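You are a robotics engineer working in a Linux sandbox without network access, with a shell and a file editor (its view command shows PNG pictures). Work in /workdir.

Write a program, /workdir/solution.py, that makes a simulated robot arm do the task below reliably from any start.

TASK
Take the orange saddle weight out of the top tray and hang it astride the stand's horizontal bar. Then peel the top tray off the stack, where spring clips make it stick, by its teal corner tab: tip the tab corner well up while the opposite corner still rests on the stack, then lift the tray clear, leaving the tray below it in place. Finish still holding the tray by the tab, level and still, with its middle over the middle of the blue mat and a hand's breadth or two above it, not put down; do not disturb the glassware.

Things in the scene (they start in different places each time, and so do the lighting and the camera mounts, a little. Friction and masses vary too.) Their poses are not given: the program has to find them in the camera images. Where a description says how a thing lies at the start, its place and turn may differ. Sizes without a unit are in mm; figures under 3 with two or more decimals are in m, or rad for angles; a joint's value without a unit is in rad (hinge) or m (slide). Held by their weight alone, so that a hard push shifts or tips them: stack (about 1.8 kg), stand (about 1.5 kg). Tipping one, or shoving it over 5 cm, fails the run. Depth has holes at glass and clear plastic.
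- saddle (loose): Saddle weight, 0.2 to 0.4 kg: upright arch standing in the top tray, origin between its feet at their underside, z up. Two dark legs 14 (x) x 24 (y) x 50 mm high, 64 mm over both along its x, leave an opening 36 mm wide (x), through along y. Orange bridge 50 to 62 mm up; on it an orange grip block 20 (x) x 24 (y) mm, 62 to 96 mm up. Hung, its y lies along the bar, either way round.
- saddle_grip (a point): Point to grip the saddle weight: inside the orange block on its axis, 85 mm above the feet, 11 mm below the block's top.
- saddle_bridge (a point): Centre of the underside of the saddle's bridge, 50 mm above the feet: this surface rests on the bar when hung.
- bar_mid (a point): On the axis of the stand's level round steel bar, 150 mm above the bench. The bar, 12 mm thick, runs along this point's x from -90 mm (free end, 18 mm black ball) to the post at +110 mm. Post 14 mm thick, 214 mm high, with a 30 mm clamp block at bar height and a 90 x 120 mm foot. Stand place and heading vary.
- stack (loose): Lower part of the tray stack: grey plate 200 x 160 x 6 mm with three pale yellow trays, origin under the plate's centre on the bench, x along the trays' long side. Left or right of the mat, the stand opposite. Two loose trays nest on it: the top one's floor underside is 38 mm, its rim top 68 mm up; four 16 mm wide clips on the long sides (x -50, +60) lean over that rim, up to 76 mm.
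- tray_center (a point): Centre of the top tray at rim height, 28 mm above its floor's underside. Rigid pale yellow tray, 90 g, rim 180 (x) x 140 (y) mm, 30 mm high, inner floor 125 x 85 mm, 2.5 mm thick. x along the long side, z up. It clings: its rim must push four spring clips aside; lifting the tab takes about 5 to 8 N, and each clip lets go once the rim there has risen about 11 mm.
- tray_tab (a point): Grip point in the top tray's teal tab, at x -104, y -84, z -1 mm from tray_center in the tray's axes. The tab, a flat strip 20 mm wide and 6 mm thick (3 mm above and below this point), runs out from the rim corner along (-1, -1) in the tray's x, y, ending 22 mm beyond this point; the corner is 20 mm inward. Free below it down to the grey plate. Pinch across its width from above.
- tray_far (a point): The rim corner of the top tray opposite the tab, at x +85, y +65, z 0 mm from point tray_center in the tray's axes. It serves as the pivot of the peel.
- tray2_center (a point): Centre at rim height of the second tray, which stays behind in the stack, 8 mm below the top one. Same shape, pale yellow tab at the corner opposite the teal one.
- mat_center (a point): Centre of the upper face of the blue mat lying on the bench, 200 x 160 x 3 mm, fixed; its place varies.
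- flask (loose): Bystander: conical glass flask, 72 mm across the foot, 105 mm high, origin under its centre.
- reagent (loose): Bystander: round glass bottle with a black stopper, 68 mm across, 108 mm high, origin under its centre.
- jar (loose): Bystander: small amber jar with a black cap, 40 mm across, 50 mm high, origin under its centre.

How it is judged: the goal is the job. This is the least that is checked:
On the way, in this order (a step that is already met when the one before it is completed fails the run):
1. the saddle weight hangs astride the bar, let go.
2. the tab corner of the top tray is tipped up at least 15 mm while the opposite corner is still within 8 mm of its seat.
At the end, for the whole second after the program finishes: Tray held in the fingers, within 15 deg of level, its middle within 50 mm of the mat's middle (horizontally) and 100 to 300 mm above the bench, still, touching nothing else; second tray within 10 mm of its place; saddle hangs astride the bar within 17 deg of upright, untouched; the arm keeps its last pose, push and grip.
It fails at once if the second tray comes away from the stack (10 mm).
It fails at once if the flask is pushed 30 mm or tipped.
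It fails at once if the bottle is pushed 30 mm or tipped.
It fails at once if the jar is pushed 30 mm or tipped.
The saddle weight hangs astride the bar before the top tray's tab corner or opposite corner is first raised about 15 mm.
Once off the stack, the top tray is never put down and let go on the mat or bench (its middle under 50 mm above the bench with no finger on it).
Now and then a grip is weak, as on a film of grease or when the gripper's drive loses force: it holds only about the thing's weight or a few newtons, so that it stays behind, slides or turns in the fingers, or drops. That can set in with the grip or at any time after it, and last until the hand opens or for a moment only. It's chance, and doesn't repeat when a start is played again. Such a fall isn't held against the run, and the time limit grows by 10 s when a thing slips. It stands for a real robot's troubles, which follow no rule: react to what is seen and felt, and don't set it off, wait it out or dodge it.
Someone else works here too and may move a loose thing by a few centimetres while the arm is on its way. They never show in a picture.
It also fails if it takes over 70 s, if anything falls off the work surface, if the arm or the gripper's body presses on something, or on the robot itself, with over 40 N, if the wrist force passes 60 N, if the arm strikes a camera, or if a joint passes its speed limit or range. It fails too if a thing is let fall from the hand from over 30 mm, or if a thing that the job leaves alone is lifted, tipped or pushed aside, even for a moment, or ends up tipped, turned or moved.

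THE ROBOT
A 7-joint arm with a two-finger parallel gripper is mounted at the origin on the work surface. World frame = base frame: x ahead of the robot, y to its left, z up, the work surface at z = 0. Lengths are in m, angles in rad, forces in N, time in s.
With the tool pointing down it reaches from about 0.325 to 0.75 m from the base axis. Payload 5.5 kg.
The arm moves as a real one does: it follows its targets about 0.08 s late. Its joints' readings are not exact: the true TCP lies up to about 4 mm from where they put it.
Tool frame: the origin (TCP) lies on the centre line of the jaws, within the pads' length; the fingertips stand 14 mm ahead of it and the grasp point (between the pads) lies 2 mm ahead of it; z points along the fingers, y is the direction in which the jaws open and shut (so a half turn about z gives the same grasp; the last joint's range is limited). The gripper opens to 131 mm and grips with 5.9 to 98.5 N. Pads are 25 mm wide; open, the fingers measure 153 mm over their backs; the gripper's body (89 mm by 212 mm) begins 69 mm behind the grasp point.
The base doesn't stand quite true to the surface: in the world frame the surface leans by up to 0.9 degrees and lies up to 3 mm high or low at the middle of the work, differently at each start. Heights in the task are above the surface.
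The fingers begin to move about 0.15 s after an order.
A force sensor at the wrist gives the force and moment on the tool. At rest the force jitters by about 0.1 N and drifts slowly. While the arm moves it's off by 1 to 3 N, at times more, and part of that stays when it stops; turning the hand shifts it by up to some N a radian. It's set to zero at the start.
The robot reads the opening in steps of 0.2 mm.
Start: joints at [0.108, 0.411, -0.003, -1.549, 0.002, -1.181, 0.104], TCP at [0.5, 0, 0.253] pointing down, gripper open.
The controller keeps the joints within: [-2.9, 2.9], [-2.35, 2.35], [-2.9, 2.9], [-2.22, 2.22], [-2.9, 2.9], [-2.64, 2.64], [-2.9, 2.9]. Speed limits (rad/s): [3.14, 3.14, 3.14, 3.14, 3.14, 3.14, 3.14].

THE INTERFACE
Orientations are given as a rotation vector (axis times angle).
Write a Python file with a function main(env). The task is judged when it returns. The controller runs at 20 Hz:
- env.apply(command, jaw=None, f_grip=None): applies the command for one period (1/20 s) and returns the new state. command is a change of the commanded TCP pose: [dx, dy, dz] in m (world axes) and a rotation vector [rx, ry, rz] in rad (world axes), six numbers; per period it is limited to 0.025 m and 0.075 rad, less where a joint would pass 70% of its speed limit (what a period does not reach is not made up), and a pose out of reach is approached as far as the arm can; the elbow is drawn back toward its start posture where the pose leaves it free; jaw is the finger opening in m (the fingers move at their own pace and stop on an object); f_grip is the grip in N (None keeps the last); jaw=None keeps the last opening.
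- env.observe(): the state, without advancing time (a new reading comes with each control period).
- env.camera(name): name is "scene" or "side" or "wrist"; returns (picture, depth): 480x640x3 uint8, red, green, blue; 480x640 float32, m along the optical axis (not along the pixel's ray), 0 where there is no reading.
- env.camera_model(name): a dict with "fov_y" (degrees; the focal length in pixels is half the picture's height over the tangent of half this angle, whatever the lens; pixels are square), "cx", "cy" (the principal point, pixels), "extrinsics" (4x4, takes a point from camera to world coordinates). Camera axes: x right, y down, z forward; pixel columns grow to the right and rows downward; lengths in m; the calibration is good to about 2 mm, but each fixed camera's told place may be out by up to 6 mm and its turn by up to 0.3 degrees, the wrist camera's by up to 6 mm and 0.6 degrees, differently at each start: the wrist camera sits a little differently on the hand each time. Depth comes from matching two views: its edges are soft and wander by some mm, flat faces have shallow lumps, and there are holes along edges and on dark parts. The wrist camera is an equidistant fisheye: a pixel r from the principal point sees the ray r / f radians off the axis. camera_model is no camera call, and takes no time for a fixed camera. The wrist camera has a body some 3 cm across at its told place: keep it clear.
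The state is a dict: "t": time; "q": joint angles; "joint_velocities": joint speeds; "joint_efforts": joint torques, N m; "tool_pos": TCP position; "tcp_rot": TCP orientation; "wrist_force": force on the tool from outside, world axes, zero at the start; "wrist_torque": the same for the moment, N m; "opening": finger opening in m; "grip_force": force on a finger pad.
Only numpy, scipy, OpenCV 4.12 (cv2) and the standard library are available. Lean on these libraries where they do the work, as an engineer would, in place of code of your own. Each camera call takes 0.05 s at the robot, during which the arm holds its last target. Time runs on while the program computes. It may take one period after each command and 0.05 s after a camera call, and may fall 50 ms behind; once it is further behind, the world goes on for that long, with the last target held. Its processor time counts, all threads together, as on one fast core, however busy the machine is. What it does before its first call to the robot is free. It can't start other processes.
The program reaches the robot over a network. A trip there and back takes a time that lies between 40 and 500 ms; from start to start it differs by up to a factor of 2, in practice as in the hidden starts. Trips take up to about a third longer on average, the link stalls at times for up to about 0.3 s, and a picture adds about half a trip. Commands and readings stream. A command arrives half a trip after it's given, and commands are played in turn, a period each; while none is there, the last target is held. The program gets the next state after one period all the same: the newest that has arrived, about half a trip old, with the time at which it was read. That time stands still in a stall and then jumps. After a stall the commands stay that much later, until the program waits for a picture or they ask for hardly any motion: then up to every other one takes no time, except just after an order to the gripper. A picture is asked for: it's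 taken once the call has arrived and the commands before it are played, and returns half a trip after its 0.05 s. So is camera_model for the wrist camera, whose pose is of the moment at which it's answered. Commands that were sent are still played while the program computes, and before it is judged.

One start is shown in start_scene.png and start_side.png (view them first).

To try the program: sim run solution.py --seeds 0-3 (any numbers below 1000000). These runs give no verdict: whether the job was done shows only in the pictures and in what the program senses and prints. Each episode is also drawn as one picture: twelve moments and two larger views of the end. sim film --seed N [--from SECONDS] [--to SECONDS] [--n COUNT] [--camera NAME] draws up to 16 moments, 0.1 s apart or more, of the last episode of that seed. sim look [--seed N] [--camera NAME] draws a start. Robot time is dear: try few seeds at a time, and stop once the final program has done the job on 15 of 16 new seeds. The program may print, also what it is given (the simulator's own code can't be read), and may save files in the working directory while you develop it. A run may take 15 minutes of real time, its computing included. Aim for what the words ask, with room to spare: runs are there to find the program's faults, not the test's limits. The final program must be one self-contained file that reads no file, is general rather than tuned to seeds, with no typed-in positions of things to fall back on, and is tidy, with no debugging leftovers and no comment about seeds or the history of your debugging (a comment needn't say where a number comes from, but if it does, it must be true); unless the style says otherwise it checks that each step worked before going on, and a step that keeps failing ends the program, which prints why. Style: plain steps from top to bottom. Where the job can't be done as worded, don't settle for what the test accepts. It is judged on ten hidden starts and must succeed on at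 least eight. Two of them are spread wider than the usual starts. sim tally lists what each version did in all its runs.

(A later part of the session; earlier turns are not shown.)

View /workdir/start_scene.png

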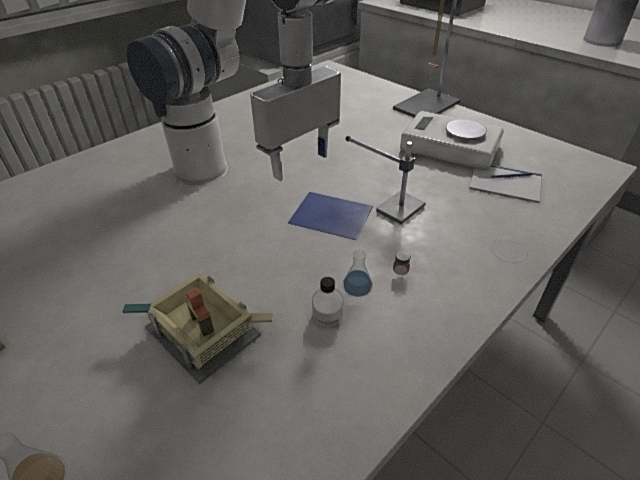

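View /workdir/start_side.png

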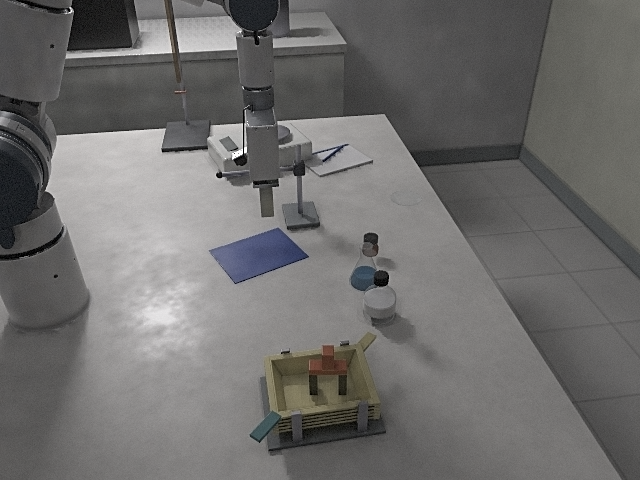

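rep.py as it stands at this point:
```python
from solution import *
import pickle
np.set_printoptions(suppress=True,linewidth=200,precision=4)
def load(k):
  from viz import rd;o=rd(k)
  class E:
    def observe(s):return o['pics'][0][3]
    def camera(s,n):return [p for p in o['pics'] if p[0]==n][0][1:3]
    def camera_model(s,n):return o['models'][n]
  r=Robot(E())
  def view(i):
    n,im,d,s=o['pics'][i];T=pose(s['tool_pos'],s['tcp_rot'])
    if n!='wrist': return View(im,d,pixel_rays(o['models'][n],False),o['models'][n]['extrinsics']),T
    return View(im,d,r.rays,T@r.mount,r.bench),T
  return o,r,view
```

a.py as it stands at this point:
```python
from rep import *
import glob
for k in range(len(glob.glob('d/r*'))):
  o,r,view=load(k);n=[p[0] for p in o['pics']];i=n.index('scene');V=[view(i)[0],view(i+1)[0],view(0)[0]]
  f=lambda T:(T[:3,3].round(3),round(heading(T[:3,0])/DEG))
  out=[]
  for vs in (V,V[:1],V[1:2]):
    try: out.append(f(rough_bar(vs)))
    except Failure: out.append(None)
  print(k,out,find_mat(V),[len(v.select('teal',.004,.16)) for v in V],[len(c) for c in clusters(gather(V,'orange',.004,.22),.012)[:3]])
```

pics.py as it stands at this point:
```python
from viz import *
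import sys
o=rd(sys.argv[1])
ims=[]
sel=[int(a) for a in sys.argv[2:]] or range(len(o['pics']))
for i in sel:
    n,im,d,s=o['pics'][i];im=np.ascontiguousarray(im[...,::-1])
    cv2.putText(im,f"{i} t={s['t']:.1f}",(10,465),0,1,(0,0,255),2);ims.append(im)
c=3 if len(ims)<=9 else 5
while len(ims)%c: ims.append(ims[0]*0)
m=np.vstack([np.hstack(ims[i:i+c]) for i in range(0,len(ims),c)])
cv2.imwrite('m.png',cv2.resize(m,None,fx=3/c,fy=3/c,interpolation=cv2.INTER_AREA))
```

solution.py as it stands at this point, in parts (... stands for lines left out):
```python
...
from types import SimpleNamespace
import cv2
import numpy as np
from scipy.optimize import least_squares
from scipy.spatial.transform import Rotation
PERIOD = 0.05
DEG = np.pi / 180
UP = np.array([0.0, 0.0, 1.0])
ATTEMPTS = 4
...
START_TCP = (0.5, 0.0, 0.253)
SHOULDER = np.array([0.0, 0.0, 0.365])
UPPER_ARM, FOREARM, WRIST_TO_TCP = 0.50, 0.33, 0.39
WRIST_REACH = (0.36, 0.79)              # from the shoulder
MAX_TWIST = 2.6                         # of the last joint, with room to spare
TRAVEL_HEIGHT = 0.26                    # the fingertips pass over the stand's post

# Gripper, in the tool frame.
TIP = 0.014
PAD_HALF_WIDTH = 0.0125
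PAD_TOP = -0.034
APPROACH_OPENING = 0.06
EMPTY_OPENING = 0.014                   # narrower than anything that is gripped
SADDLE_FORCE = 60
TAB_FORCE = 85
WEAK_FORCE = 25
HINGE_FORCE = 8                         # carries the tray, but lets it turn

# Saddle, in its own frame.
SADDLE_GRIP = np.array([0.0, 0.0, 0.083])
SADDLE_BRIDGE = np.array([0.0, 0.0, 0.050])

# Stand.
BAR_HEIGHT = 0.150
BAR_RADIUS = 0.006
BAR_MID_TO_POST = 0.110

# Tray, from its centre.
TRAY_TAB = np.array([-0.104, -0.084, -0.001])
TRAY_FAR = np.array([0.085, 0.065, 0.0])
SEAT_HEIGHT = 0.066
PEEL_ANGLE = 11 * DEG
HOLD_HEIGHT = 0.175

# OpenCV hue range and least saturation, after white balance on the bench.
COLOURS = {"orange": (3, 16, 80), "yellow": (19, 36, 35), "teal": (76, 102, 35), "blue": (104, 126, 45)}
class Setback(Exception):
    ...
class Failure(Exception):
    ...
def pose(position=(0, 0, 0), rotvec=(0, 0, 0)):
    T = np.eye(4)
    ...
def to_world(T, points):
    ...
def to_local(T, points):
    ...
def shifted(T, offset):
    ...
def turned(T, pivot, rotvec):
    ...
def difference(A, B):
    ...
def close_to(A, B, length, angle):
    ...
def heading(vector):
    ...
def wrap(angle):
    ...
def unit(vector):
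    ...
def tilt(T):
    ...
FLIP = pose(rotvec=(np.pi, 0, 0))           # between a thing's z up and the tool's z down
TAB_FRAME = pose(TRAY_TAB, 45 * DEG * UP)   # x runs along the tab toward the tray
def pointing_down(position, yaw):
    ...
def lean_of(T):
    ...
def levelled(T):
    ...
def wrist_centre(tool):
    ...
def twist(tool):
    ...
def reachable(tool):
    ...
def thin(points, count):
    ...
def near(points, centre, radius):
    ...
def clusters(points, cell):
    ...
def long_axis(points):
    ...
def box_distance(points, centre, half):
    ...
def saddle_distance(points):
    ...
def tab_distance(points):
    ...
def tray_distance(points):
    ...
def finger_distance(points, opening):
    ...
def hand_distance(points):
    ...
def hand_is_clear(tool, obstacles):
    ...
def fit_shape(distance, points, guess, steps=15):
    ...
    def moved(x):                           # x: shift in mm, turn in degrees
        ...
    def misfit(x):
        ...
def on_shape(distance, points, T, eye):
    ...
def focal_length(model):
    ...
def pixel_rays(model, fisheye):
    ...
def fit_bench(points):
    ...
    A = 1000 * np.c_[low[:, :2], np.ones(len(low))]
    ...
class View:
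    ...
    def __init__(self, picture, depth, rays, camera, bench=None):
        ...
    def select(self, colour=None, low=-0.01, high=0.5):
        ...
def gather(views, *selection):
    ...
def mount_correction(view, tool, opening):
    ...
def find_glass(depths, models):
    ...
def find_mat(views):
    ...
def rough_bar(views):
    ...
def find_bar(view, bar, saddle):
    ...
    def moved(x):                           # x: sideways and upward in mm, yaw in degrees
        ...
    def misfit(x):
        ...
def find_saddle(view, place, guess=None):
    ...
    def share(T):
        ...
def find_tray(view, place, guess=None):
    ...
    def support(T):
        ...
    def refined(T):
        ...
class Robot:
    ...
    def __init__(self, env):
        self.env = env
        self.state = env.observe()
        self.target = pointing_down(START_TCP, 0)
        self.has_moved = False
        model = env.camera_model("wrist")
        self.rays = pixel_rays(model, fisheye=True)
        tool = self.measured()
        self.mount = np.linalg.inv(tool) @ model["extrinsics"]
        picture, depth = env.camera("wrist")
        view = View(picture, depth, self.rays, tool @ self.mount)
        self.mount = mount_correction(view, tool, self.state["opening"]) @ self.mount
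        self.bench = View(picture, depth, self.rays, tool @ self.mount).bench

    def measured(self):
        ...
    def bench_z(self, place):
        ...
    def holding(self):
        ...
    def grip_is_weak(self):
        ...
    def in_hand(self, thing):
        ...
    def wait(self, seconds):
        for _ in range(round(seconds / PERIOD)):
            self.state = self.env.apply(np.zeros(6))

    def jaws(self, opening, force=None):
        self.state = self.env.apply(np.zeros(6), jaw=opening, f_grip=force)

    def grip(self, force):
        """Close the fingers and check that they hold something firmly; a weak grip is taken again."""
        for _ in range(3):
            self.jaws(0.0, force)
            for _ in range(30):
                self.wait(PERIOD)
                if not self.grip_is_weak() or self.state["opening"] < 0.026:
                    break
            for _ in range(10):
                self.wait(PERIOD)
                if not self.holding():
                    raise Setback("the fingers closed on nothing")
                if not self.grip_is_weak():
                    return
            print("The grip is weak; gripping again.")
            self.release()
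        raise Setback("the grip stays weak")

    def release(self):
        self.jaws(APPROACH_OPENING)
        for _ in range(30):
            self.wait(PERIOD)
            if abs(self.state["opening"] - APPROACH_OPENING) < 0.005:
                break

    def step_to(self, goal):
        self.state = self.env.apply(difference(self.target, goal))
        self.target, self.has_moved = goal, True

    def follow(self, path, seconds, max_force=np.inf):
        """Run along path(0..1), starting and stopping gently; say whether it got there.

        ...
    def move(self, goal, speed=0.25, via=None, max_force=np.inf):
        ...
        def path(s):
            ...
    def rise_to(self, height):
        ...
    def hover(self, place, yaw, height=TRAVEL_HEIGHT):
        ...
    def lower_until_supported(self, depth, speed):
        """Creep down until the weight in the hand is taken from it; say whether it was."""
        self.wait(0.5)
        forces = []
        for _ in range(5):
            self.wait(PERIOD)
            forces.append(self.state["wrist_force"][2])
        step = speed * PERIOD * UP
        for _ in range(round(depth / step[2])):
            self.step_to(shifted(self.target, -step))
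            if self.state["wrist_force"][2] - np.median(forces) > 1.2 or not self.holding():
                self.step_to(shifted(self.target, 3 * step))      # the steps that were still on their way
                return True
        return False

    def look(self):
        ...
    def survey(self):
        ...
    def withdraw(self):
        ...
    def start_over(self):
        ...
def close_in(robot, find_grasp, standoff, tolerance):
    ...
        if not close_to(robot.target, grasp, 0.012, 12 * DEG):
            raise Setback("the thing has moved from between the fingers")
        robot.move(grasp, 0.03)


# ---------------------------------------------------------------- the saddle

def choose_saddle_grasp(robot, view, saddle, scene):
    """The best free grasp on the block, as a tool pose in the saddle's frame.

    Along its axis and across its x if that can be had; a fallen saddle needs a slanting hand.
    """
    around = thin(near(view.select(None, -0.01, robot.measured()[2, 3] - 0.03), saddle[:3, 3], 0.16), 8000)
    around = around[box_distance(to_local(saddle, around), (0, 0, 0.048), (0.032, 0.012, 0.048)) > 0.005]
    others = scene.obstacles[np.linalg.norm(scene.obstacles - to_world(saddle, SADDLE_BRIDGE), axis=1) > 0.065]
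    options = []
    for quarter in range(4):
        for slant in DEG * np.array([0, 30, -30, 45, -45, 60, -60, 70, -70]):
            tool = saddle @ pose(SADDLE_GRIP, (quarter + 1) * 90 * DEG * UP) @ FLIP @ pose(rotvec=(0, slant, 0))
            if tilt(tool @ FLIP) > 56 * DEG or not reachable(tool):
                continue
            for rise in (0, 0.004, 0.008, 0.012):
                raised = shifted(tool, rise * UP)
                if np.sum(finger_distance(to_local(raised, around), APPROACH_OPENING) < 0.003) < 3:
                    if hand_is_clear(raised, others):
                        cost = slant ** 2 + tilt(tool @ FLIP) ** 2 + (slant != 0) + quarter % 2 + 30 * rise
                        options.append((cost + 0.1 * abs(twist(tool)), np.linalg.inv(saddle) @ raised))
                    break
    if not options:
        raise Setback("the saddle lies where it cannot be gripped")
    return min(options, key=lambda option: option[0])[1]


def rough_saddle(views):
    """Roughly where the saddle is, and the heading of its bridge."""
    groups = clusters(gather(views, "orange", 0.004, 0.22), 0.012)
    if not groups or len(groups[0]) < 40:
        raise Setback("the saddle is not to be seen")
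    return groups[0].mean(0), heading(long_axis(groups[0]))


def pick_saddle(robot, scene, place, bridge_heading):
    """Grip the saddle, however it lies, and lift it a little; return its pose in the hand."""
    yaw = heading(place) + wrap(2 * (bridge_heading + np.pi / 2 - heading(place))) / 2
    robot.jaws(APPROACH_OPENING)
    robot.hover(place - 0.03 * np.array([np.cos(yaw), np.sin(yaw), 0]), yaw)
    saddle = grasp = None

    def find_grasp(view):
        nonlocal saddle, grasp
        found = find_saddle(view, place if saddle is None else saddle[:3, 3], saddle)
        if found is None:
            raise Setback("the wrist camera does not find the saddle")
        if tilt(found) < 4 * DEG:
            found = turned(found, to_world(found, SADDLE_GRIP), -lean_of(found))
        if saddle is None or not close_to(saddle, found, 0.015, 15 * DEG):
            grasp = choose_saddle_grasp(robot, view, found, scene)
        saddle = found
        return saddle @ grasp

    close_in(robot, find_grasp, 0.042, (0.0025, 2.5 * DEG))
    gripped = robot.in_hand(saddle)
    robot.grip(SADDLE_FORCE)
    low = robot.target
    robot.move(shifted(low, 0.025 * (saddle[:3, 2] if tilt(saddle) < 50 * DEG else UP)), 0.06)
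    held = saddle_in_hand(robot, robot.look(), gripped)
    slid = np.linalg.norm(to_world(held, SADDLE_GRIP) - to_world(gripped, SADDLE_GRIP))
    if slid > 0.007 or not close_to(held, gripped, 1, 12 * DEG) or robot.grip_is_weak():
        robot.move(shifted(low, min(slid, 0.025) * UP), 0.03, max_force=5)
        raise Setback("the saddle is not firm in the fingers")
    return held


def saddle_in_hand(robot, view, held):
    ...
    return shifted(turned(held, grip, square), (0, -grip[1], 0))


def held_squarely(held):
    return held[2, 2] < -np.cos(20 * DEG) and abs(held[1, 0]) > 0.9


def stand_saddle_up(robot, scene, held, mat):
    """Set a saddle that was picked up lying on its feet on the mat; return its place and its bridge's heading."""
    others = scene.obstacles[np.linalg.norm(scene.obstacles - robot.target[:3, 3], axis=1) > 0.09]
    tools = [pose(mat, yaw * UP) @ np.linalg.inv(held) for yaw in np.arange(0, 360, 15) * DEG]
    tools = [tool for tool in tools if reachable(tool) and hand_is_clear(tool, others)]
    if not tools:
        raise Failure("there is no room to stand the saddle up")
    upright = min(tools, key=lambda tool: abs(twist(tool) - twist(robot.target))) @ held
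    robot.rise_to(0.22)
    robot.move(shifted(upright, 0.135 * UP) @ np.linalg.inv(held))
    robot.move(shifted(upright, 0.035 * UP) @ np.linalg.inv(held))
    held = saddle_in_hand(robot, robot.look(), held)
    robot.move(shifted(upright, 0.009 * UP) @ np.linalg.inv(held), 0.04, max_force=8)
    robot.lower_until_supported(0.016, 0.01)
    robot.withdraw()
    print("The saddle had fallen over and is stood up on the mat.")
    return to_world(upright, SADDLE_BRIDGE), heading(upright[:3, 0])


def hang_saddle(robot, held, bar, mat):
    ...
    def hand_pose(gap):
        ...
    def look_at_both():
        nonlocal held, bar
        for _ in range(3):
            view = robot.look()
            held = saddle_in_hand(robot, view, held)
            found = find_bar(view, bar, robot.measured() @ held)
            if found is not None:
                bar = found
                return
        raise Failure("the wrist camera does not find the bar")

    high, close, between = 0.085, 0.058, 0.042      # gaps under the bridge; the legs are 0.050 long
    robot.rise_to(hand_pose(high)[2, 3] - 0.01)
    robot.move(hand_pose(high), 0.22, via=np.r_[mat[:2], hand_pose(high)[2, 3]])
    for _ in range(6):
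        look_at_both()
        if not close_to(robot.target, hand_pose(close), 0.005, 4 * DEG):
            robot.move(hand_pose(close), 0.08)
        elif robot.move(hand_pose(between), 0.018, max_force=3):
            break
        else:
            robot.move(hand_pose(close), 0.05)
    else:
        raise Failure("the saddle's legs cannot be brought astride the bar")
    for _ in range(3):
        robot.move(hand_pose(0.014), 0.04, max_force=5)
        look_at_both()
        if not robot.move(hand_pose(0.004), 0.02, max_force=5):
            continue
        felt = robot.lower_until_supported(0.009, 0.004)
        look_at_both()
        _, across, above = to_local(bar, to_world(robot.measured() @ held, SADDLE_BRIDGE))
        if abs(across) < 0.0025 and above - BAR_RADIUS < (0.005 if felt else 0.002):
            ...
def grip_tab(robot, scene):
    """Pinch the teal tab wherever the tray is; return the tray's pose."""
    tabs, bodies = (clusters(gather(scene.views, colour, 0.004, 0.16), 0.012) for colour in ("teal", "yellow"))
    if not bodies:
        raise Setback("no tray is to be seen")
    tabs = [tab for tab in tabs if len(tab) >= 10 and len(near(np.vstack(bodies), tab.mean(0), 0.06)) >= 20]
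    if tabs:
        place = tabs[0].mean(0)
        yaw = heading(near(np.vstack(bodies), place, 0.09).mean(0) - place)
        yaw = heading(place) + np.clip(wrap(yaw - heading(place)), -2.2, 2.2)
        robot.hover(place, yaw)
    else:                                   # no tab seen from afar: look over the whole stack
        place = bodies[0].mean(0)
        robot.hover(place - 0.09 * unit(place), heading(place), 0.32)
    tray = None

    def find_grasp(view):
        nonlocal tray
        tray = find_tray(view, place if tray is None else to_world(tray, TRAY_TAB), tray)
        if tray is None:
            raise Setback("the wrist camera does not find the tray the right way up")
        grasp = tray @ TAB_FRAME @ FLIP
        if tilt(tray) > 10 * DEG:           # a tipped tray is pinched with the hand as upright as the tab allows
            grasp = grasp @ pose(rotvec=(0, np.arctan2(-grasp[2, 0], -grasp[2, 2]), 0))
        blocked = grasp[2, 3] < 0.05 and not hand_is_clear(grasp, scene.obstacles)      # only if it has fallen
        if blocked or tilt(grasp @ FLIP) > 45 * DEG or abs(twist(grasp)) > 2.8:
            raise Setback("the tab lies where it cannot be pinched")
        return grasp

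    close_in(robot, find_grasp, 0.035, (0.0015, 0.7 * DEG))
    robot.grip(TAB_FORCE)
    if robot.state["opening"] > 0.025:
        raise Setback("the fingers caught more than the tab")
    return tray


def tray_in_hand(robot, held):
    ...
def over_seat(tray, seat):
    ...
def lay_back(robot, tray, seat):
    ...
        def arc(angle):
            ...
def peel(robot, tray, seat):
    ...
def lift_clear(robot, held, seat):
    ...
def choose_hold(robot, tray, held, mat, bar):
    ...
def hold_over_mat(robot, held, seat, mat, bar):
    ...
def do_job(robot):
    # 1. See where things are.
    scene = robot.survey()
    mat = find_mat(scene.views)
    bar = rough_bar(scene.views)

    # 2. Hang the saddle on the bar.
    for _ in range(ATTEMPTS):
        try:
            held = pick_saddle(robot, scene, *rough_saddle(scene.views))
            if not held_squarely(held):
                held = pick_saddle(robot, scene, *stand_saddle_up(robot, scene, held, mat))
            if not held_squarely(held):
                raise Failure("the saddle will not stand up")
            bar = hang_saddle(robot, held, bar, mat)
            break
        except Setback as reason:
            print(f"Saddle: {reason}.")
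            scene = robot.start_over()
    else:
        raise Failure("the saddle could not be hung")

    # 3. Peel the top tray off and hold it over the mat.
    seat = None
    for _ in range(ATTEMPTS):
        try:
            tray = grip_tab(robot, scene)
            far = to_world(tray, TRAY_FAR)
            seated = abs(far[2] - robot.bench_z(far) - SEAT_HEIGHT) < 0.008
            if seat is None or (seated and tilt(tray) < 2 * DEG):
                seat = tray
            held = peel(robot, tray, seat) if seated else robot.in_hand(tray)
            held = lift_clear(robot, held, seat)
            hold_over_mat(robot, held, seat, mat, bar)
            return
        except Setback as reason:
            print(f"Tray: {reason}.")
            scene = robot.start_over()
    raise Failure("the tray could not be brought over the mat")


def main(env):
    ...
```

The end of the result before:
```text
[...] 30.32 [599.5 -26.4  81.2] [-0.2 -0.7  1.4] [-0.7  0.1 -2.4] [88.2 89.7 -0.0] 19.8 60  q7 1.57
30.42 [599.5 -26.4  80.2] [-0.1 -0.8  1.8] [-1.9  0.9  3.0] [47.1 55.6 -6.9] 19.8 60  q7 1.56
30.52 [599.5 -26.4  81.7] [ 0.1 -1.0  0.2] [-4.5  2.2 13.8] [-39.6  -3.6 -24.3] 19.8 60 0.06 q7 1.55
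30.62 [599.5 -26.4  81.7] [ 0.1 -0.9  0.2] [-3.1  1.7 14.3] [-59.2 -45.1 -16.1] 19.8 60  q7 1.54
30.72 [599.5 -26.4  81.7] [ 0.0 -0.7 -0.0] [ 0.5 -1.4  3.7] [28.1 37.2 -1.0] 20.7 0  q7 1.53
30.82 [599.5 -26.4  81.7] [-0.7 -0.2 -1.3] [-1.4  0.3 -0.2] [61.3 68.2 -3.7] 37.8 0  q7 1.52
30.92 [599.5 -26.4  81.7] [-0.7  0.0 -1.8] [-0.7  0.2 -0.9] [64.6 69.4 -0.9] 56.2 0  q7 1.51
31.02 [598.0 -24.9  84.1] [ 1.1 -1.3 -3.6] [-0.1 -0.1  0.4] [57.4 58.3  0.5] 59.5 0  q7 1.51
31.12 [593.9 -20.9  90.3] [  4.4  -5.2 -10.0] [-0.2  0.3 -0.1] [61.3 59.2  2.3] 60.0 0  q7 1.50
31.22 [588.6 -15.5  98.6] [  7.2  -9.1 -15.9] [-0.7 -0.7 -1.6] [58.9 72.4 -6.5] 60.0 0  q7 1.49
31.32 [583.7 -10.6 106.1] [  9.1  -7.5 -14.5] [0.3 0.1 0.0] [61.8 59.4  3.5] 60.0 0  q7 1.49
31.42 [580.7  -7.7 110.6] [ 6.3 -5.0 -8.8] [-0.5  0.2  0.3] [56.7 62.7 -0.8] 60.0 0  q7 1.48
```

```bash
cd /workdir; python3 - <<'E'
s=open('solution.py').read()
def rep(a,b):
    global s
    assert s.count(a)==1,a
    s=s.replace(a,b)
rep('''                self.step_to(shifted(self.target, 3 * step))      # the steps that were still on their way
''','''                overshoot = self.target[2, 3] - self.state["tool_pos"][2]      # steps that were still on their way
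                self.step_to(shifted(self.target, 2 * step - overshoot * UP))
''')
rep("lower_until_supported(0.009, 0.004)","lower_until_supported(0.009, 0.0035)")
rep("lower_until_supported(0.016, 0.01)","lower_until_supported(0.016, 0.007)")
rep("above - BAR_RADIUS < (0.005 if felt else 0.002)","above - BAR_RADIUS < (0.006 if felt else 0.002)")
rep('''    Along its axis and across its x if that can be had; a fallen saddle needs a slanting hand.
''','''    Along its axis and across its x if that can be had; on a fallen saddle, with the hand nearly upright.
''')
rep("DEG * np.array([0, 30, -30, 45, -45, 60, -60, 70, -70])","DEG * np.arange(-90, 91, 15)")
rep("cost = slant ** 2 + tilt(tool @ FLIP) ** 2 + (slant != 0) + quarter % 2 + 30 * rise","cost = 0.2 * slant ** 2 + 2 * tilt(tool @ FLIP) ** 2 + (slant != 0) + quarter % 2 + 30 * rise")
rep("HINGE_FORCE = 8                         # carries the tray, but lets it turn","HINGE_FORCE = 6                         # carries the saddle or the tray, but lets it turn")
rep('''def stand_saddle_up(''','''def swing_upright(robot, held):
    """Lift a lying saddle in a light grip, so that its weight swings it feet down; return its pose in the hand."""
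    robot.jaws(0.0, HINGE_FORCE)
    robot.wait(0.3)
    robot.move(shifted(robot.target, 0.085 * UP), 0.06)
    robot.jaws(0.0, SADDLE_FORCE)
    saddle = robot.target @ held
    guess = turned(saddle, to_world(saddle, SADDLE_GRIP), -0.7 * lean_of(saddle))
    return saddle_in_hand(robot, robot.look(), robot.in_hand(guess))


def stand_saddle_up(''')
rep('''    """Set a saddle that was picked up lying on its feet on the mat; return''','''    """Set a saddle that is held askew on its feet on the mat; return''')
rep('''            if not held_squarely(held):
                held = pick_saddle(robot, scene, *stand''','''            if tilt(robot.target @ held) > 50 * DEG:
                held = swing_upright(robot, held)
            if not held_squarely(held):
                held = pick_saddle(robot, scene, *stand''')
open('solution.py','w').write(s)
E
mk(){ (cat solution.py wrap.py inj.py; echo "PLAN=$1") > dev.py; }; mk "[('hang_saddle',32,'drop',5)]"; sim run dev.py --seeds 10-12 | grep -v "find_tray\|find_bar" | cut -c1-150
```

```text
seed 10: ran (26.09 s, 0.64 s of it while the program computed)
  peaks (forces smoothed over 0.04 s; joint_speed as a share of its limit): {'wrist_N': 4.16, 'joint_speed': 0.27}
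  printed:
        mount_correction (array([ 4.2,  2.8, -0.5]), array([0., 0., 0.]))
    look#1 t=0.8 [497.   1. 250.] err [-3.3  0.8 -2.8  0.9  6.9  0.8] F [ 0.  -0.1  0. ] op 131.1 g 0 q7 0.10
        rough_bar (array([ 578.9, -257.2,  152.8]), array([11.4,  0. ,  0. ]))
    look#4 t=3.0 [583. 180. 260.] err [ 0.1 -0.1 -0.2 -1.  -1.   1. ] F [-0.1 -0.2 -0.2] op 60.0 g 0 q7 -0.56
        find_saddle (array([595.7, 214.2,  43.2]), array([148.2,  -1.3,  -0.8]))
    look#5 t=4.5 [597. 211. 168.] err [-0.1 -0.7 -0.1 -1.8 -0.8 -0.3] F [ 0.1 -0.3  0.3] op 60.0 g 0 q7 -0.48
        find_saddle (array([597. , 213.8,  43.9]), array([146.9,  -0.8,  -0.5]))
    look#6 t=6.1 [596. 212. 125.] err [-1.5 -0.5 -1.4 -1.2  2.6 -0.8] F [-0.1 -0.4 -0.4] op 60.0 g 0 q7 -0.47
        find_saddle (array([596.1, 211.1,  42.6]), array([146.2,  -1.1,   0.4]))
    look#7 t=7.6 [598. 214. 152.] err [-0.   1.2 -0.1  1.6 -0.5  1.2] F [-0.  -0.3 -2.3] op 19.8 g 60 q7 -0.48
        find_saddle (array([596.7, 212.6,  68.9]), array([146.5,  -0.8,   0.4]))
    INJECT hang_saddle drop 9.1917
    look#8 t=11.2 [ 581. -257.  274.] err [ 0.7  0.2 -2.1  1.   1.5  0.5] F [ 0.1 -0.4 -0.3] op 0.5 g 0 q7 -0.51
    Saddle: the saddle has slipped from the fingers.
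    look#9 t=13.7 [500.   0. 260.] err [ 0.1  0.1 -0.2 -0.3 -0.6  0.3] F [-0.1 -0.6 -0. ] op 60.0 g 0 q7 0.10
    look#12 t=15.6 [476. 114. 261.] err [ 0.3 -0.8  1.2 -1.  -4.1  0.7] F [ 0.2 -0.4  0.1] op 60.0 g 0 q7 -0.40
        find_saddle (array([551.6,  87.7,  37.1]), array([112.4,  88.6, -25.9]))
    Saddle: the saddle lies where it cannot be gripped.
    look#13 t=17.2 [501.   1. 258.] err [ 0.7  0.6 -1.5  1.8  0.9 -1.7] F [-0.1 -0.1  0. ] op 60.0 g 0 q7 0.08
    look#16 t=19.1 [475. 116. 261.] err [-0.5 -1.1  1.  -2.3 -2.1  1.4] F [-0.1 -0.3  0.2] op 60.0 g 0 q7 -0.39
        find_saddle (array([552.7,  88.6,  37.2]), array([ 93.7,  88.3, -45.3]))
    Saddle: the saddle lies where it cannot be gripped.
    look#17 t=20.8 [501.   1. 258.] err [ 1.2  1.  -1.7  2.2  0.4 -1.2] F [ 0.1 -0.1 -0.4] op 60.0 g 0 q7 0.08
    look#20 t=22.6 [475. 114. 261.] err [-0.5 -1.2  1.  -2.5 -2.2  1.5] F [ 0.  -0.7  0.2] op 60.0 g 0 q7 -0.42
        find_saddle (array([550.1,  85.4,  37.7]), array([ 90.5,  88.7, -45.5]))
    Saddle: the saddle lies where it cannot be gripped.
    look#21 t=24.3 [501.   1. 258.] err [ 1.3  0.8 -1.6  1.6  0.2 -0.9] F [ 0.3 -0.3  0. ] op 60.0 g 0 q7 0.07
    Stopped: the saddle could not be hung.
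    saved 10
seed 11: ran (65.09 s, 0.51 s of it while the program computed)
  peaks (forces smoothed over 0.04 s; joint_speed as a share of its limit): {'wrist_N': 10.0, 'joint_speed': 0.54}
  printed:
        mount_correction (array([ 5.6, -3. ,  0.6]), array([0., 0., 0.]))
    look#1 t=0.7 [500.   1. 252.] err [ 0.   1.  -0.7  1.6  0.2  0.6] F [-0.1 -0.2  0. ] op 131.1 g 0 q7 0.10
        rough_bar (array([ 440.3, -322.3,  154.5]), array([-14.9,   0. ,   0. ]))
    look#4 t=3.2 [532. 221. 260.] err [ 0.3  0.1 -0.1 -0.6 -1.2  0.9] F [ 0.1  0.  -0. ] op 60.0 g 0 q7 -0.82
        find_saddle (array([533.7, 261.5,  36. ]), array([164.8,   0.9,  -0.1]))
    look#5 t=4.9 [532. 261. 160.] err [-0.5 -0.5 -0.7 -0.8  0.6 -1.3] F [0.4 0.1 0. ] op 60.0 g 0 q7 -0.66
        find_saddle (array([533.9, 259.7,  36.3]), array([167.4,   0.9,   0.7]))
    look#6 t=6.3 [531. 260. 118.] err [-1.5 -0.8 -1.4 -1.5  2.4  0.3] F [ 0.3 -0.1  0.1] op 60.0 g 0 q7 -0.72
        find_saddle (array([535.8, 259.6,  36.2]), array([167.9,   1. ,  -0.1]))
    look#7 t=7.7 [533. 261. 145.] err [ 0.3  0.2  0.5  0.8 -1.6  0.1] F [ 0.5  0.  -2.1] op 19.8 g 60 q7 -0.74
        find_saddle (array([535.2, 259.2,  62.5]), array([167.2,   0.7,   0.5]))
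    INJECT hang_saddle drop 9.2917
    look#8 t=12.1 [ 441. -322.  277.] err [-0.   0.3 -1.3  1.4  2.1  0.5] F [-0.1  0.   0.3] op 0.5 g 0 q7 -0.33
    Saddle: the saddle has slipped from the fingers.
    look#9 t=14.7 [501.   1. 259.] err [ 0.8  0.6 -0.6  0.1 -1.6  1.3] F [-0.1 -0.   0.2] op 60.0 g 0 q7 0.11
    look#12 t=16.6 [612.  31. 259.] err [ 0.8  0.3 -1.1  0.1  0.2  0. ] F [-0.1 -0.2  0.3] op 60.0 g 0 q7 0.65
        find_saddle (array([700.8,  -3.2,  13.4]), array([ 70.8,   0.3, -89.9]))
    look#13 t=18.6 [622.  24.  63.] err [-0.1  0.  -0.5 -0.1  0.3  0.4] F [-0.2 -0.2  0. ] op 60.0 g 0 q7 0.53
        find_saddle (array([700.2,  -2.4,  12.3]), array([ 70.7,   0.4, -90.1]))
    look#14 t=20.0 [622.  25.  19.] err [-0.   0.1 -0.7  0.2  0.2 -0. ] F [-0.1 -0.3  0.2] op 60.0 g 0 q7 0.54
        find_saddle (array([701.5,  -1.3,  12.7]), array([ 71.1,   0.4, -90.2]))
    look#15 t=21.5 [622.  25.  45.] err [ 0.1 -0.3  0.2 -1.  -1.   0.3] F [ 0.1 -0.3 -2.1] op 19.8 g 60 q7 0.53
        find_saddle (array([701.7,  -1.9,  38.7]), array([ 70.4,   0.4, -90.2]))
    look#16 t=23.9 [622.  26. 129.] err [-0.1  0.4 -0.6  1.   0.2  0.2] F [-0.2  0.  -2.4] op 19.8 g 60 q7 0.53
        find_saddle (array([677.7,   5.7,  64.6]), array([ 70.5,   0.7, -47.1]))
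    look#17 t=27.8 [607. -40. 121.] err [-0.9  0.5 -2.8  2.7  2.7  0.7] F [-0.3 -0.3 -2.6] op 19.8 g 60 q7 1.09
        find_saddle (array([605.2, -32.7,  32.9]), array([15.2,  0.6,  0.3]))
    The saddle had fallen over and is stood up on the mat.
    look#18 t=34.5 [597.  -6. 260.] err [-0.6 -1.5  0.4 -2.6 -0.6 -1.6] F [-0.3  0.3  0.3] op 60.0 g 0 q7 1.50
        find_saddle (array([605.7, -32.3,  -0.3]), array([-159.6,   -0.1,   -0.6]))
    look#19 t=36.1 [605. -35. 124.] err [-1.2 -1.8 -0.7 -1.5  1.3 -1.1] F [-0.1  0.  -0.2] op 60.0 g 0 q7 1.35
        find_saddle (array([605.6, -31.8,   0.4]), array([-164.1,    0.1,   -0. ]))
    look#20 t=37.5 [604. -32.  82.] err [-1.2  0.  -0.9 -0.1  1.7 -1.3] F [-0.3  0.1  0. ] op 60.0 g 0 q7 1.41
        find_saddle (array([605.3, -33.4,   0.2]), array([-164.6,   -0.2,    0.1]))
    look#21 t=39.0 [606. -32. 109.] err [ 0.3  0.1  0.2 -0.  -1.5  0.1] F [-0.   0.1 -1.8] op 19.8 g 60 q7 1.40
        find_saddle (array([607. , -33.6,  26.7]), array([-164.7,   -0.5,    0.3]))
    look#22 t=42.2 [ 439. -322.  277.] err [ 0.2  0.1 -0.1 -0.5 -0.5  0.8] F [-0.1 -0.  -2.3] op 19.8 g 60 q7 -0.22
        find_saddle (array([ 440.1, -322.5,  195.5]), array([-105. ,   -0.5,   -0.4]))
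    look#23 t=43.2 [ 436. -320.  242.] err [-1.5  0.9 -1.6  1.7  3.   0.2] F [-0.4 -0.1 -2.6] op 19.8 g 60 q7 -0.30
        find_saddle (array([ 437.4, -321.9,  159.9]), array([-100.7,   -0.3,   -0.2]))
    look#24 t=45.5 [ 436. -321.  198.] err [-0.9  0.6 -1.1  0.9  1.6  0.1] F [-0.1 -0.4 -2.3] op 19.8 g 60 q7 -0.33
        find_saddle (array([ 438.2, -320.6,  116.2]), array([-100.8,   -0.5,    0.2]))
    look#25 t=48.5 [ 437. -321.  186.] err [ 0.1 -0.3 -0.5 -0.8 -1.  -0.2] F [-0.2 -0.4  2.7] op 19.8 g 60 q7 -0.33
        find_saddle (array([ 439.2, -320.9,  103.7]), array([-101. ,   -0.6,   -0. ]))
    look#26 t=50.2 [ 437. -321.  265.] err [-0.2  0.2 -1.1  1.   0.7 -0.1] F [-0.  -0.1  0.1] op 60.0 g 0 q7 -0.33
        find_saddle (array([ 439.8, -321.7,  104. ]), array([-100.7,   -0.2,    0.5]))
    The saddle hangs 0.5 deg from upright, 0.7 mm off centre.
    look#27 t=52.9 [398. 195. 260.] err [ 0.4 -0.5 -0.3 -1.2 -1.2 -0.3] F [ 0.  -0.2  0.2] op 60.0 g 0 q7 0.12
    look#28 t=54.7 [387. 193.  94.] err [-0.4 -0.5 -0.5 -0.5 -0.2  0.1] F [ 0.  -0.3  0.4] op 60.0 g 0 q7 0.12
    look#29 t=56.0 [388. 194.  59.] err [-0.7 -0.4 -0.8 -0.2  0.2 -0. ] F [ 0.1 -0.1  0.1] op 60.0 g 0 q7 0.08
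    look#30 t=59.0 [393. 196. 108.] err [ 0.  -0.1 -0.6 -0.   0.5  0.3] F [-1.5 -3.2  0.2] op 19.0 g 85 q7 0.04
    The tab is 48 mm up, the far corner -0.1 mm.
    look#31 t=60.5 [392. 196. 148.] err [-0.1 -0.  -0.4  0.1 -0.1  0.1] F [ 0.1 -0.  -0.8] op 19.0 g 85 q7 0.04
    look#32 t=61.5 [391. 195. 169.] err [ 0.8  0.1  0.4  1.1 -1.3 -1.6] F [-0.   0.  -0.6] op 19.0 g 85 q7 0.03
    look#33 t=63.6 [483. -86. 170.] err [-0.5  0.5 -1.7  0.2  2.2  2.7] F [-0.1  0.  -0.7] op 19.0 g 85 q7 -0.63
    The tray is held 0.1 deg from level, 173 mm above the bench and 1 mm from the mat's middle.
    Done.
    saved 12
seed 12: ran (30.05 s, 0.67 s of it while the program computed)
  peaks (forces smoothed over 0.04 s; joint_speed as a share of its limit): {'wrist_N': 5.37, 'joint_speed': 0.4}
  printed:
        mount_correction (array([-1. , -0.5,  6.6]), array([-0.2,  0. ,  0. ]))
    look#1 t=0.9 [499.   1. 249.] err [-0.7  0.9 -4.1  1.   7.   0.5] F [-0.1 -0.2  0.2] op 131.1 g 0 q7 0.10
        rough_bar (array([591. , 238. , 155.1]), array([-11.3,   0. ,   0. ]))
    look#4 t=3.9 [ 498. -170.  259.] err [-0.2  0.2 -0.8  0.9  1.7 -0.1] F [-0.1  0.3 -0. ] op 60.0 g 0 q7 1.17
        find_saddle (array([ 500.1, -203.7,   43.3]), array([-176.7,    1.2,    0. ]))
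    look#5 t=5.4 [ 498. -203.  166.] err [-0.5  0.3 -2.1  0.8  2.8  0.8] F [-0.   0.2  0.2] op 60.0 g 0 q7 1.16
        find_saddle (array([ 500.3, -205.1,   43.1]), array([-176.2,    1. ,    0.4]))
    look#6 t=6.8 [ 498. -204.  123.] err [-1.   0.3 -2.9  1.2  4.2  0.1] F [0.1 0.  0.2] op 60.0 g 0 q7 1.17
        find_saddle (array([ 501.3, -204. ,   41.9]), array([-177. ,    1.1,   -0.3]))
    look#7 t=8.4 [ 499. -205.  151.] err [ 0.7 -0.2 -0.4 -0.1 -0.8  0.1] F [-0.1  0.1 -3.6] op 19.8 g 60 q7 1.20
        find_saddle (array([ 502. , -204.4,   67.6]), array([-176.7,    0.8,   -0.1]))
    INJECT hang_saddle drop 9.9667
    look#8 t=12.1 [591. 238. 279.] err [ 0.1  0.2 -0.3 -0.7 -0.8  0.8] F [-0.1 -0.   0.3] op 0.5 g 0 q7 0.80
    Saddle: the saddle has slipped from the fingers.
    look#9 t=14.7 [499.  -1. 260.] err [-1.3 -0.6 -0.2 -0.1  0.5 -0.9] F [-0.1  0.2  0.2] op 60.0 g 0 q7 0.14
    look#12 t=17.1 [651. 153. 259.] err [ 0.9  1.  -0.8  0.8 -1.2  0.6] F [-0.3 -0.3  0.4] op 60.0 g 0 q7 1.10
        find_saddle (array([648. ,  73.1,  15.1]), array([154.4,   0.8,  89.2]))
    Saddle: the saddle lies where it cannot be gripped.
    look#13 t=19.2 [499.  -1. 260.] err [-1.3 -0.5 -0.2 -0.6  0.8 -0.4] F [-0.   0.1  0.3] op 60.0 g 0 q7 0.13
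    look#16 t=21.6 [652. 154. 259.] err [ 0.7  0.8 -0.8  0.6 -0.9  0.4] F [-0.4 -0.3  0.2] op 60.0 g 0 q7 1.16
        find_saddle (array([648.3,  72.4,  14.7]), array([155.3,   0.6,  89.2]))
    Saddle: the saddle lies where it cannot be gripped.
    look#17 t=23.7 [499.  -0. 260.] err [-1.3 -0.5 -0.2 -0.6  0.8 -0.3] F [-0.1 -0.2  0.2] op 60.0 g 0 q7 0.13
    look#20 t=26.0 [651. 153. 259.] err [ 0.8  0.9 -0.9  0.6 -1.   0.6] F [-0.2  0.   0.5] op 60.0 g 0 q7 1.11
        find_saddle (array([651.9,  71.2,  15. ]), array([155.8,   0.8,  89.2]))
    Saddle: the saddle lies where it cannot be gripped.
    look#21 t=28.1 [499.  -0. 260.] err [-1.4 -0.5 -0.3 -0.6  1.1 -0.3] F [-0.1 -0.2  0.4] op 60.0 g 0 q7 0.13
    Stopped: the saddle could not be hung.
    saved 11
seed 10 drawn, picture: /workdir/pics/film_16_10.png
seed 11 drawn, picture: /workdir/pics/film_16_11.png
seed 12 drawn, picture: /workdir/pics/film_16_12.png
3 run
```

```bash
cd /workdir; cat > a.py <<'E'
from rep import *
import sys
for k in (10,11):
  o,r,view=load(k);v,T=view(12);fixed=[view(10)[0],view(11)[0]]
  g=find_glass([o['pics'][i][2] for i in (10,11)],[o['models'][n] for n in('scene','side')])
  obs=np.vstack([thin(gather(fixed, None, 0.015, 0.22), 6000), g])
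  saddle=find_saddle(v,rough_saddle(fixed)[0])
  around = thin(near(v.select(None, -0.01, T[2, 3] - 0.03), saddle[:3, 3], 0.16), 8000)
  around = around[box_distance(to_local(saddle, around), (0, 0, 0.048), (0.032, 0.012, 0.048)) > 0.005]
  others = obs[np.linalg.norm(obs - to_world(saddle, SADDLE_BRIDGE), axis=1) > 0.065]
  for quarter in range(4):
    for slant in DEG*np.arange(-90,91,15):
      tool = saddle @ pose(SADDLE_GRIP, (quarter + 1) * 90 * DEG * UP) @ FLIP @ pose(rotvec=(0, slant, 0))
      if tilt(tool@FLIP)>56*DEG: continue
      bad=others[hand_distance(to_local(tool,others))<.012]
      print(k,quarter,round(slant/DEG),round(tilt(tool@FLIP)/DEG),reachable(tool),round(twist(tool),2),[int(np.sum(finger_distance(to_local(shifted(tool,rise*UP), around), APPROACH_OPENING) < 0.003)) for rise in (0,.004,.008,.012)],len(bad),bad[:2].ravel())
E
python3 a.py; python3 pics.py 10 10 11 12; cp m.png m0.png; python3 pics.py 11 10 11 12; python3 -c "
import cv2,numpy as np;cv2.imwrite('m.png',np.vstack([cv2.imread('m0.png'),cv2.imread('m.png')]))"
```

View /workdir/m.png

```text
Traceback (most recent call last):
  File "/workdir/a.py", line 7, in <module>
    saddle=find_saddle(v,rough_saddle(fixed)[0])
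                         ~~~~~~~~~~~~^^^^^^^
  File "/workdir/solution.py", line 666, in rough_saddle
    raise Setback("the saddle is not to be seen")
solution.Setback: the saddle is not to be seen
```

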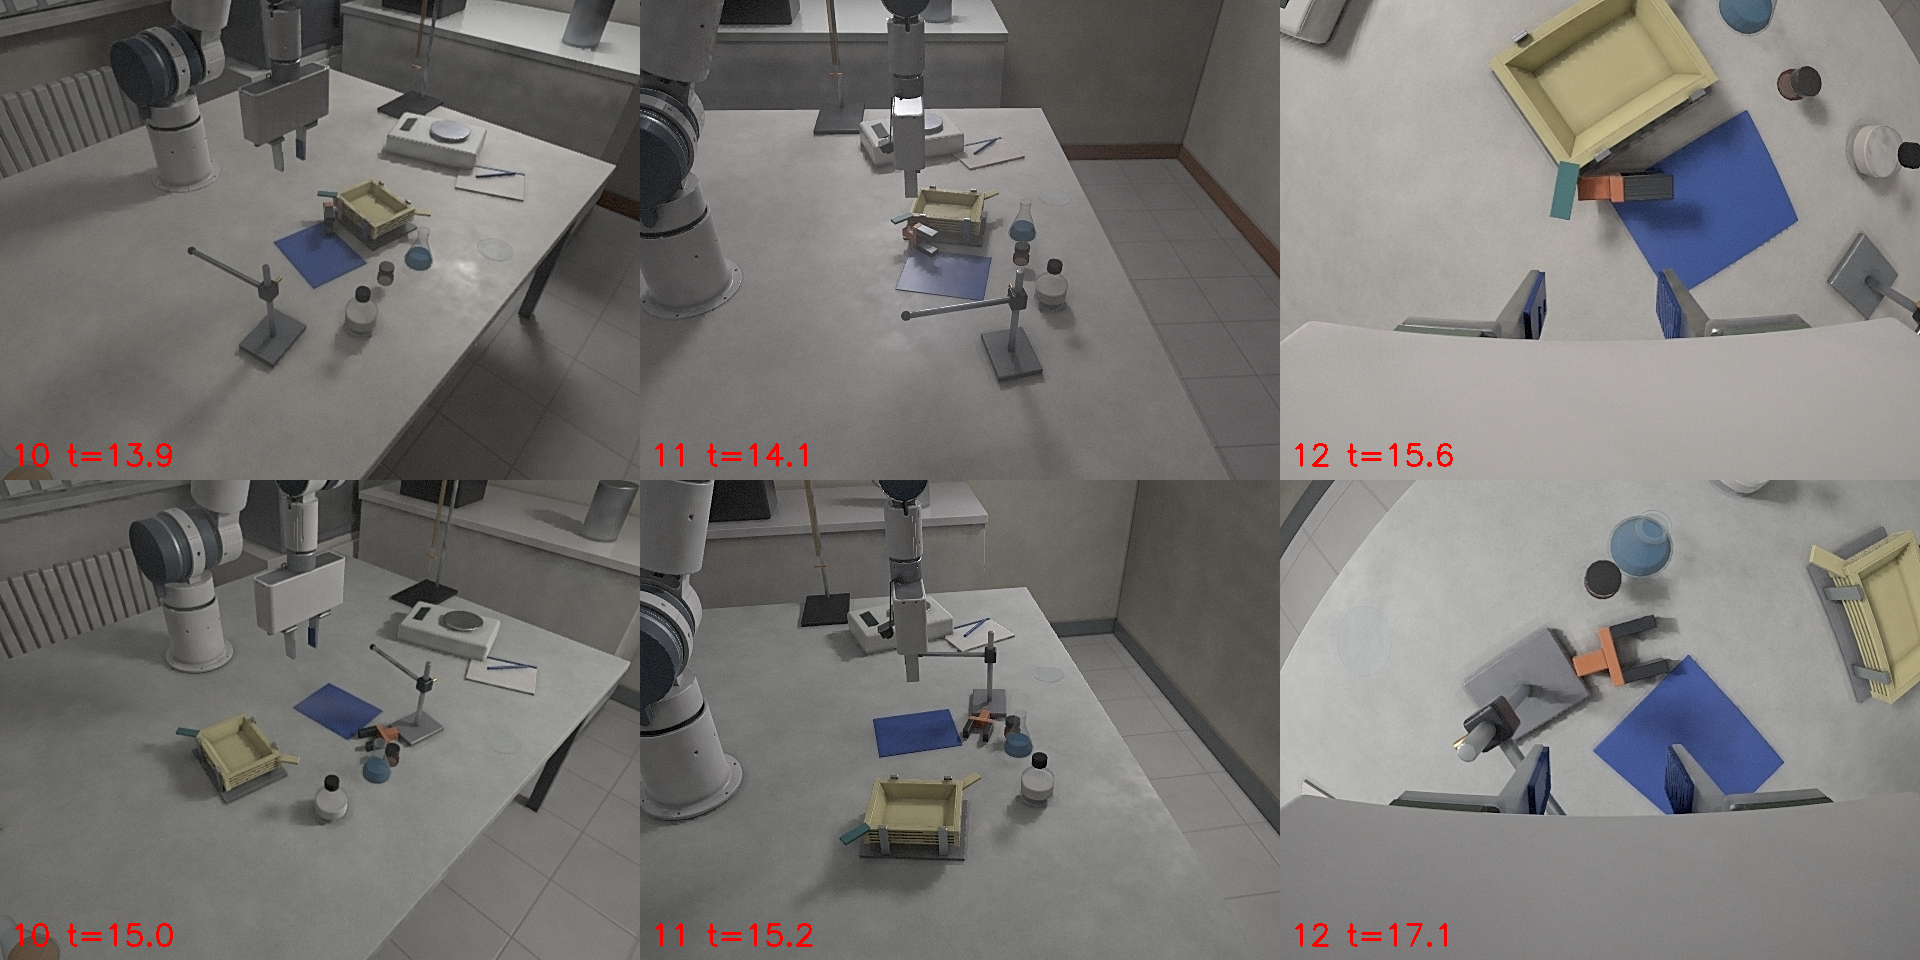

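```bash
cd /workdir; python3 - <<'E'
s=open('solution.py').read()
def rep(a,b):
    global s
    assert s.count(a)==1,a
    s=s.replace(a,b)
rep("APPROACH_OPENING = 0.06\n","TAB_OPENING = 0.055\n")
rep('''SADDLE_BRIDGE = np.array([0.0, 0.0, 0.050])
''','''SADDLE_BRIDGE = np.array([0.0, 0.0, 0.050])
SADDLE_HOLDS = [                        # best first: point, heading of the tool's x (deg), opening to approach with
    (SADDLE_GRIP, 90, 0.055),           # the block across x: the only hold that it is hung by
    (SADDLE_GRIP, 90, 0.038),
    (SADDLE_GRIP, 0, 0.042),            # the block across y
    ((0.020, 0, 0.054), 0, 0.042),      # either end of the bridge across y
    ((-0.020, 0, 0.054), 0, 0.042),
    ((0, 0, 0.054), 90, 0.082)]         # the whole bridge across x
''')
a=s.index("    def grip(self, force):");b=s.index("    def step_to(")
s=s[:a]+'''    def grip(self, force):
        """Close the fingers and check that they hold something firmly; a weak grip is taken again."""
        for _ in range(3):
            self.jaws(0.0, force)
            for _ in range(26):
                self.wait(PERIOD)
                if not self.holding():
                    raise Setback("the fingers closed on nothing")
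                if not self.grip_is_weak():
                    self.wait(0.1)
                    return
            print("The grip is weak; gripping again.")
            self.release()
        raise Setback("the grip stays weak")

    def open_to(self, opening):
        self.approach_opening = opening
        self.jaws(opening)

    def release(self):
        self.jaws(self.approach_opening)
        for _ in range(30):
            self.wait(PERIOD)
            if abs(self.state["opening"] - self.approach_opening) < 0.003:
                break

'''+s[b:]
rep('''        self.has_moved = False
''','''        self.has_moved = False
        self.approach_opening = self.state["opening"]
''')
rep("self.step_to(shifted(self.target, 2 * step - overshoot * UP))","self.step_to(shifted(self.target, (0.0008 - overshoot) * UP))")
a=s.index("def choose_saddle_grasp(");b=s.index("def rough_saddle(")
s=s[:a]+'''def choose_saddle_grasp(robot, view, saddle, scene):
    """The best free grasp, as a tool pose in the saddle's frame and an opening."""
    around = thin(near(view.select(None, -0.01, robot.target[2, 3] - 0.03), saddle[:3, 3], 0.14), 5000)
    around = around[box_distance(to_local(saddle, around), (0, 0, 0.048), (0.032, 0.012, 0.048)) > 0.005]
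    others = scene.obstacles[np.linalg.norm(scene.obstacles - to_world(saddle, SADDLE_BRIDGE), axis=1) > 0.065]
    for point, yaw, opening in SADDLE_HOLDS:
        tools = [saddle @ pose(point, (yaw + side) * DEG * UP) @ FLIP @ pose(rotvec=(0, slant * DEG, 0))
                 for side in (0, 180) for slant in range(-90, 91, 15)]
        tools = [tool for tool in tools if tilt(tool @ FLIP) < 50 * DEG and abs(tool[2, 1]) < 0.6]
        along_axis = saddle[:3, 2] if tilt(saddle) < 40 * DEG else UP
        for tool in sorted(tools, key=lambda T: np.linalg.norm(T[:3, 2] + along_axis) + 0.03 * abs(twist(T))):
            for rise in (0, 0.004, 0.008, 0.012):
                raised = shifted(tool, rise * UP)
                if np.sum(finger_distance(to_local(raised, around), opening) < 0.003) < 3:
                    if reachable(raised) and hand_is_clear(raised, others):
                        return np.linalg.inv(saddle) @ raised, opening
                    break
    raise Failure("the saddle lies where it cannot be gripped")


'''+s[b:]
rep("len(groups[0]) < 40:\n        raise Setback(\"the saddle is not","len(groups[0]) < 15:\n        raise Setback(\"the saddle is not")
rep("    robot.jaws(APPROACH_OPENING)\n","")
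rep('''            grasp = choose_saddle_grasp(robot, view, found, scene)
''','''            grasp, opening = choose_saddle_grasp(robot, view, found, scene)
            robot.open_to(opening)
''')
rep('''    return held[2, 2] < -np.cos(20 * DEG) and abs(held[1, 0]) > 0.9
''','''    """Whether the saddle is held by its block, across x and about upright in the hand."""
    by_block = to_local(held, np.zeros(3))[2] > 0.07
    return by_block and abs(held[1, 0]) > 0.9 and held[2, 2] < -np.cos(20 * DEG)
''')
rep("guess = turned(saddle, to_world(saddle, SADDLE_GRIP), -0.7 * lean_of(saddle))","guess = turned(saddle, robot.target[:3, 3], -0.5 * lean_of(saddle))")
rep('''    tabs = [tab for tab in tabs if''','''    robot.open_to(TAB_OPENING)
    tabs = [tab for tab in tabs if''')
open('solution.py','w').write(s)
E
cat > a.py <<'E'
from rep import *
import time
for k,i in ((10,12),(11,12),(8,12),(5,13),(12,12),(1,4),(9,12)):
  o,r,view=load(k);v,T=view(i);n=[p[0] for p in o['pics'][:i]];j=len(n)-1-n[::-1].index('scene');fixed=[view(j)[0],view(j+1)[0]]
  g=find_glass([o['pics'][a][2] for a in (j,j+1)],[o['models'][n] for n in('scene','side')])
  sc=SimpleNamespace(obstacles=np.vstack([thin(gather(fixed, None, 0.015, 0.22), 6000), g]))
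  saddle=find_saddle(v,T[:3,3]);r.target=T;t=time.process_time()
  try:
    G,op=choose_saddle_grasp(r,v,saddle,sc);print(k,G[:3,3],op,'tilt',tilt(saddle@G@FLIP)/DEG,'slant',tilt(G@FLIP)/DEG,time.process_time()-t)
  except Failure as e: print(k,e,time.process_time()-t)
  print('   ',[len(x.select('orange',.004,.22)) for x in fixed])
E
OMP_NUM_THREADS=1 python3 a.py
```

```text
10 [ 0.012  -0.0001  0.0542] 0.042 tilt 1.3602698325910763 slant 89.99999999999999 0.03036078100000006
    [0, 0]
11 [-0.0001  0.008   0.0541] 0.082 tilt 0.98107493870241 slant 89.99999999999999 0.04405143700000003
    [213, 207]
8 the saddle lies where it cannot be gripped 0.0369382439999999
    [0, 0]
5 the saddle lies where it cannot be gripped 0.032018922000000005
    [304, 547]
12 [-0.     -0.008   0.0831] 0.055 tilt 0.4504385916441089 slant 89.99999999999999 0.014661245999999961
    [160, 0]
1 [-0.     0.     0.083] 0.055 tilt 1.617884485577912 slant 0.0 0.014073995999999811
    [378, 387]
9 [-0.0002  0.004   0.0832] 0.055 tilt 3.826154593286498 slant 89.99999999999999 0.014238214999999776
    [165, 0]
```

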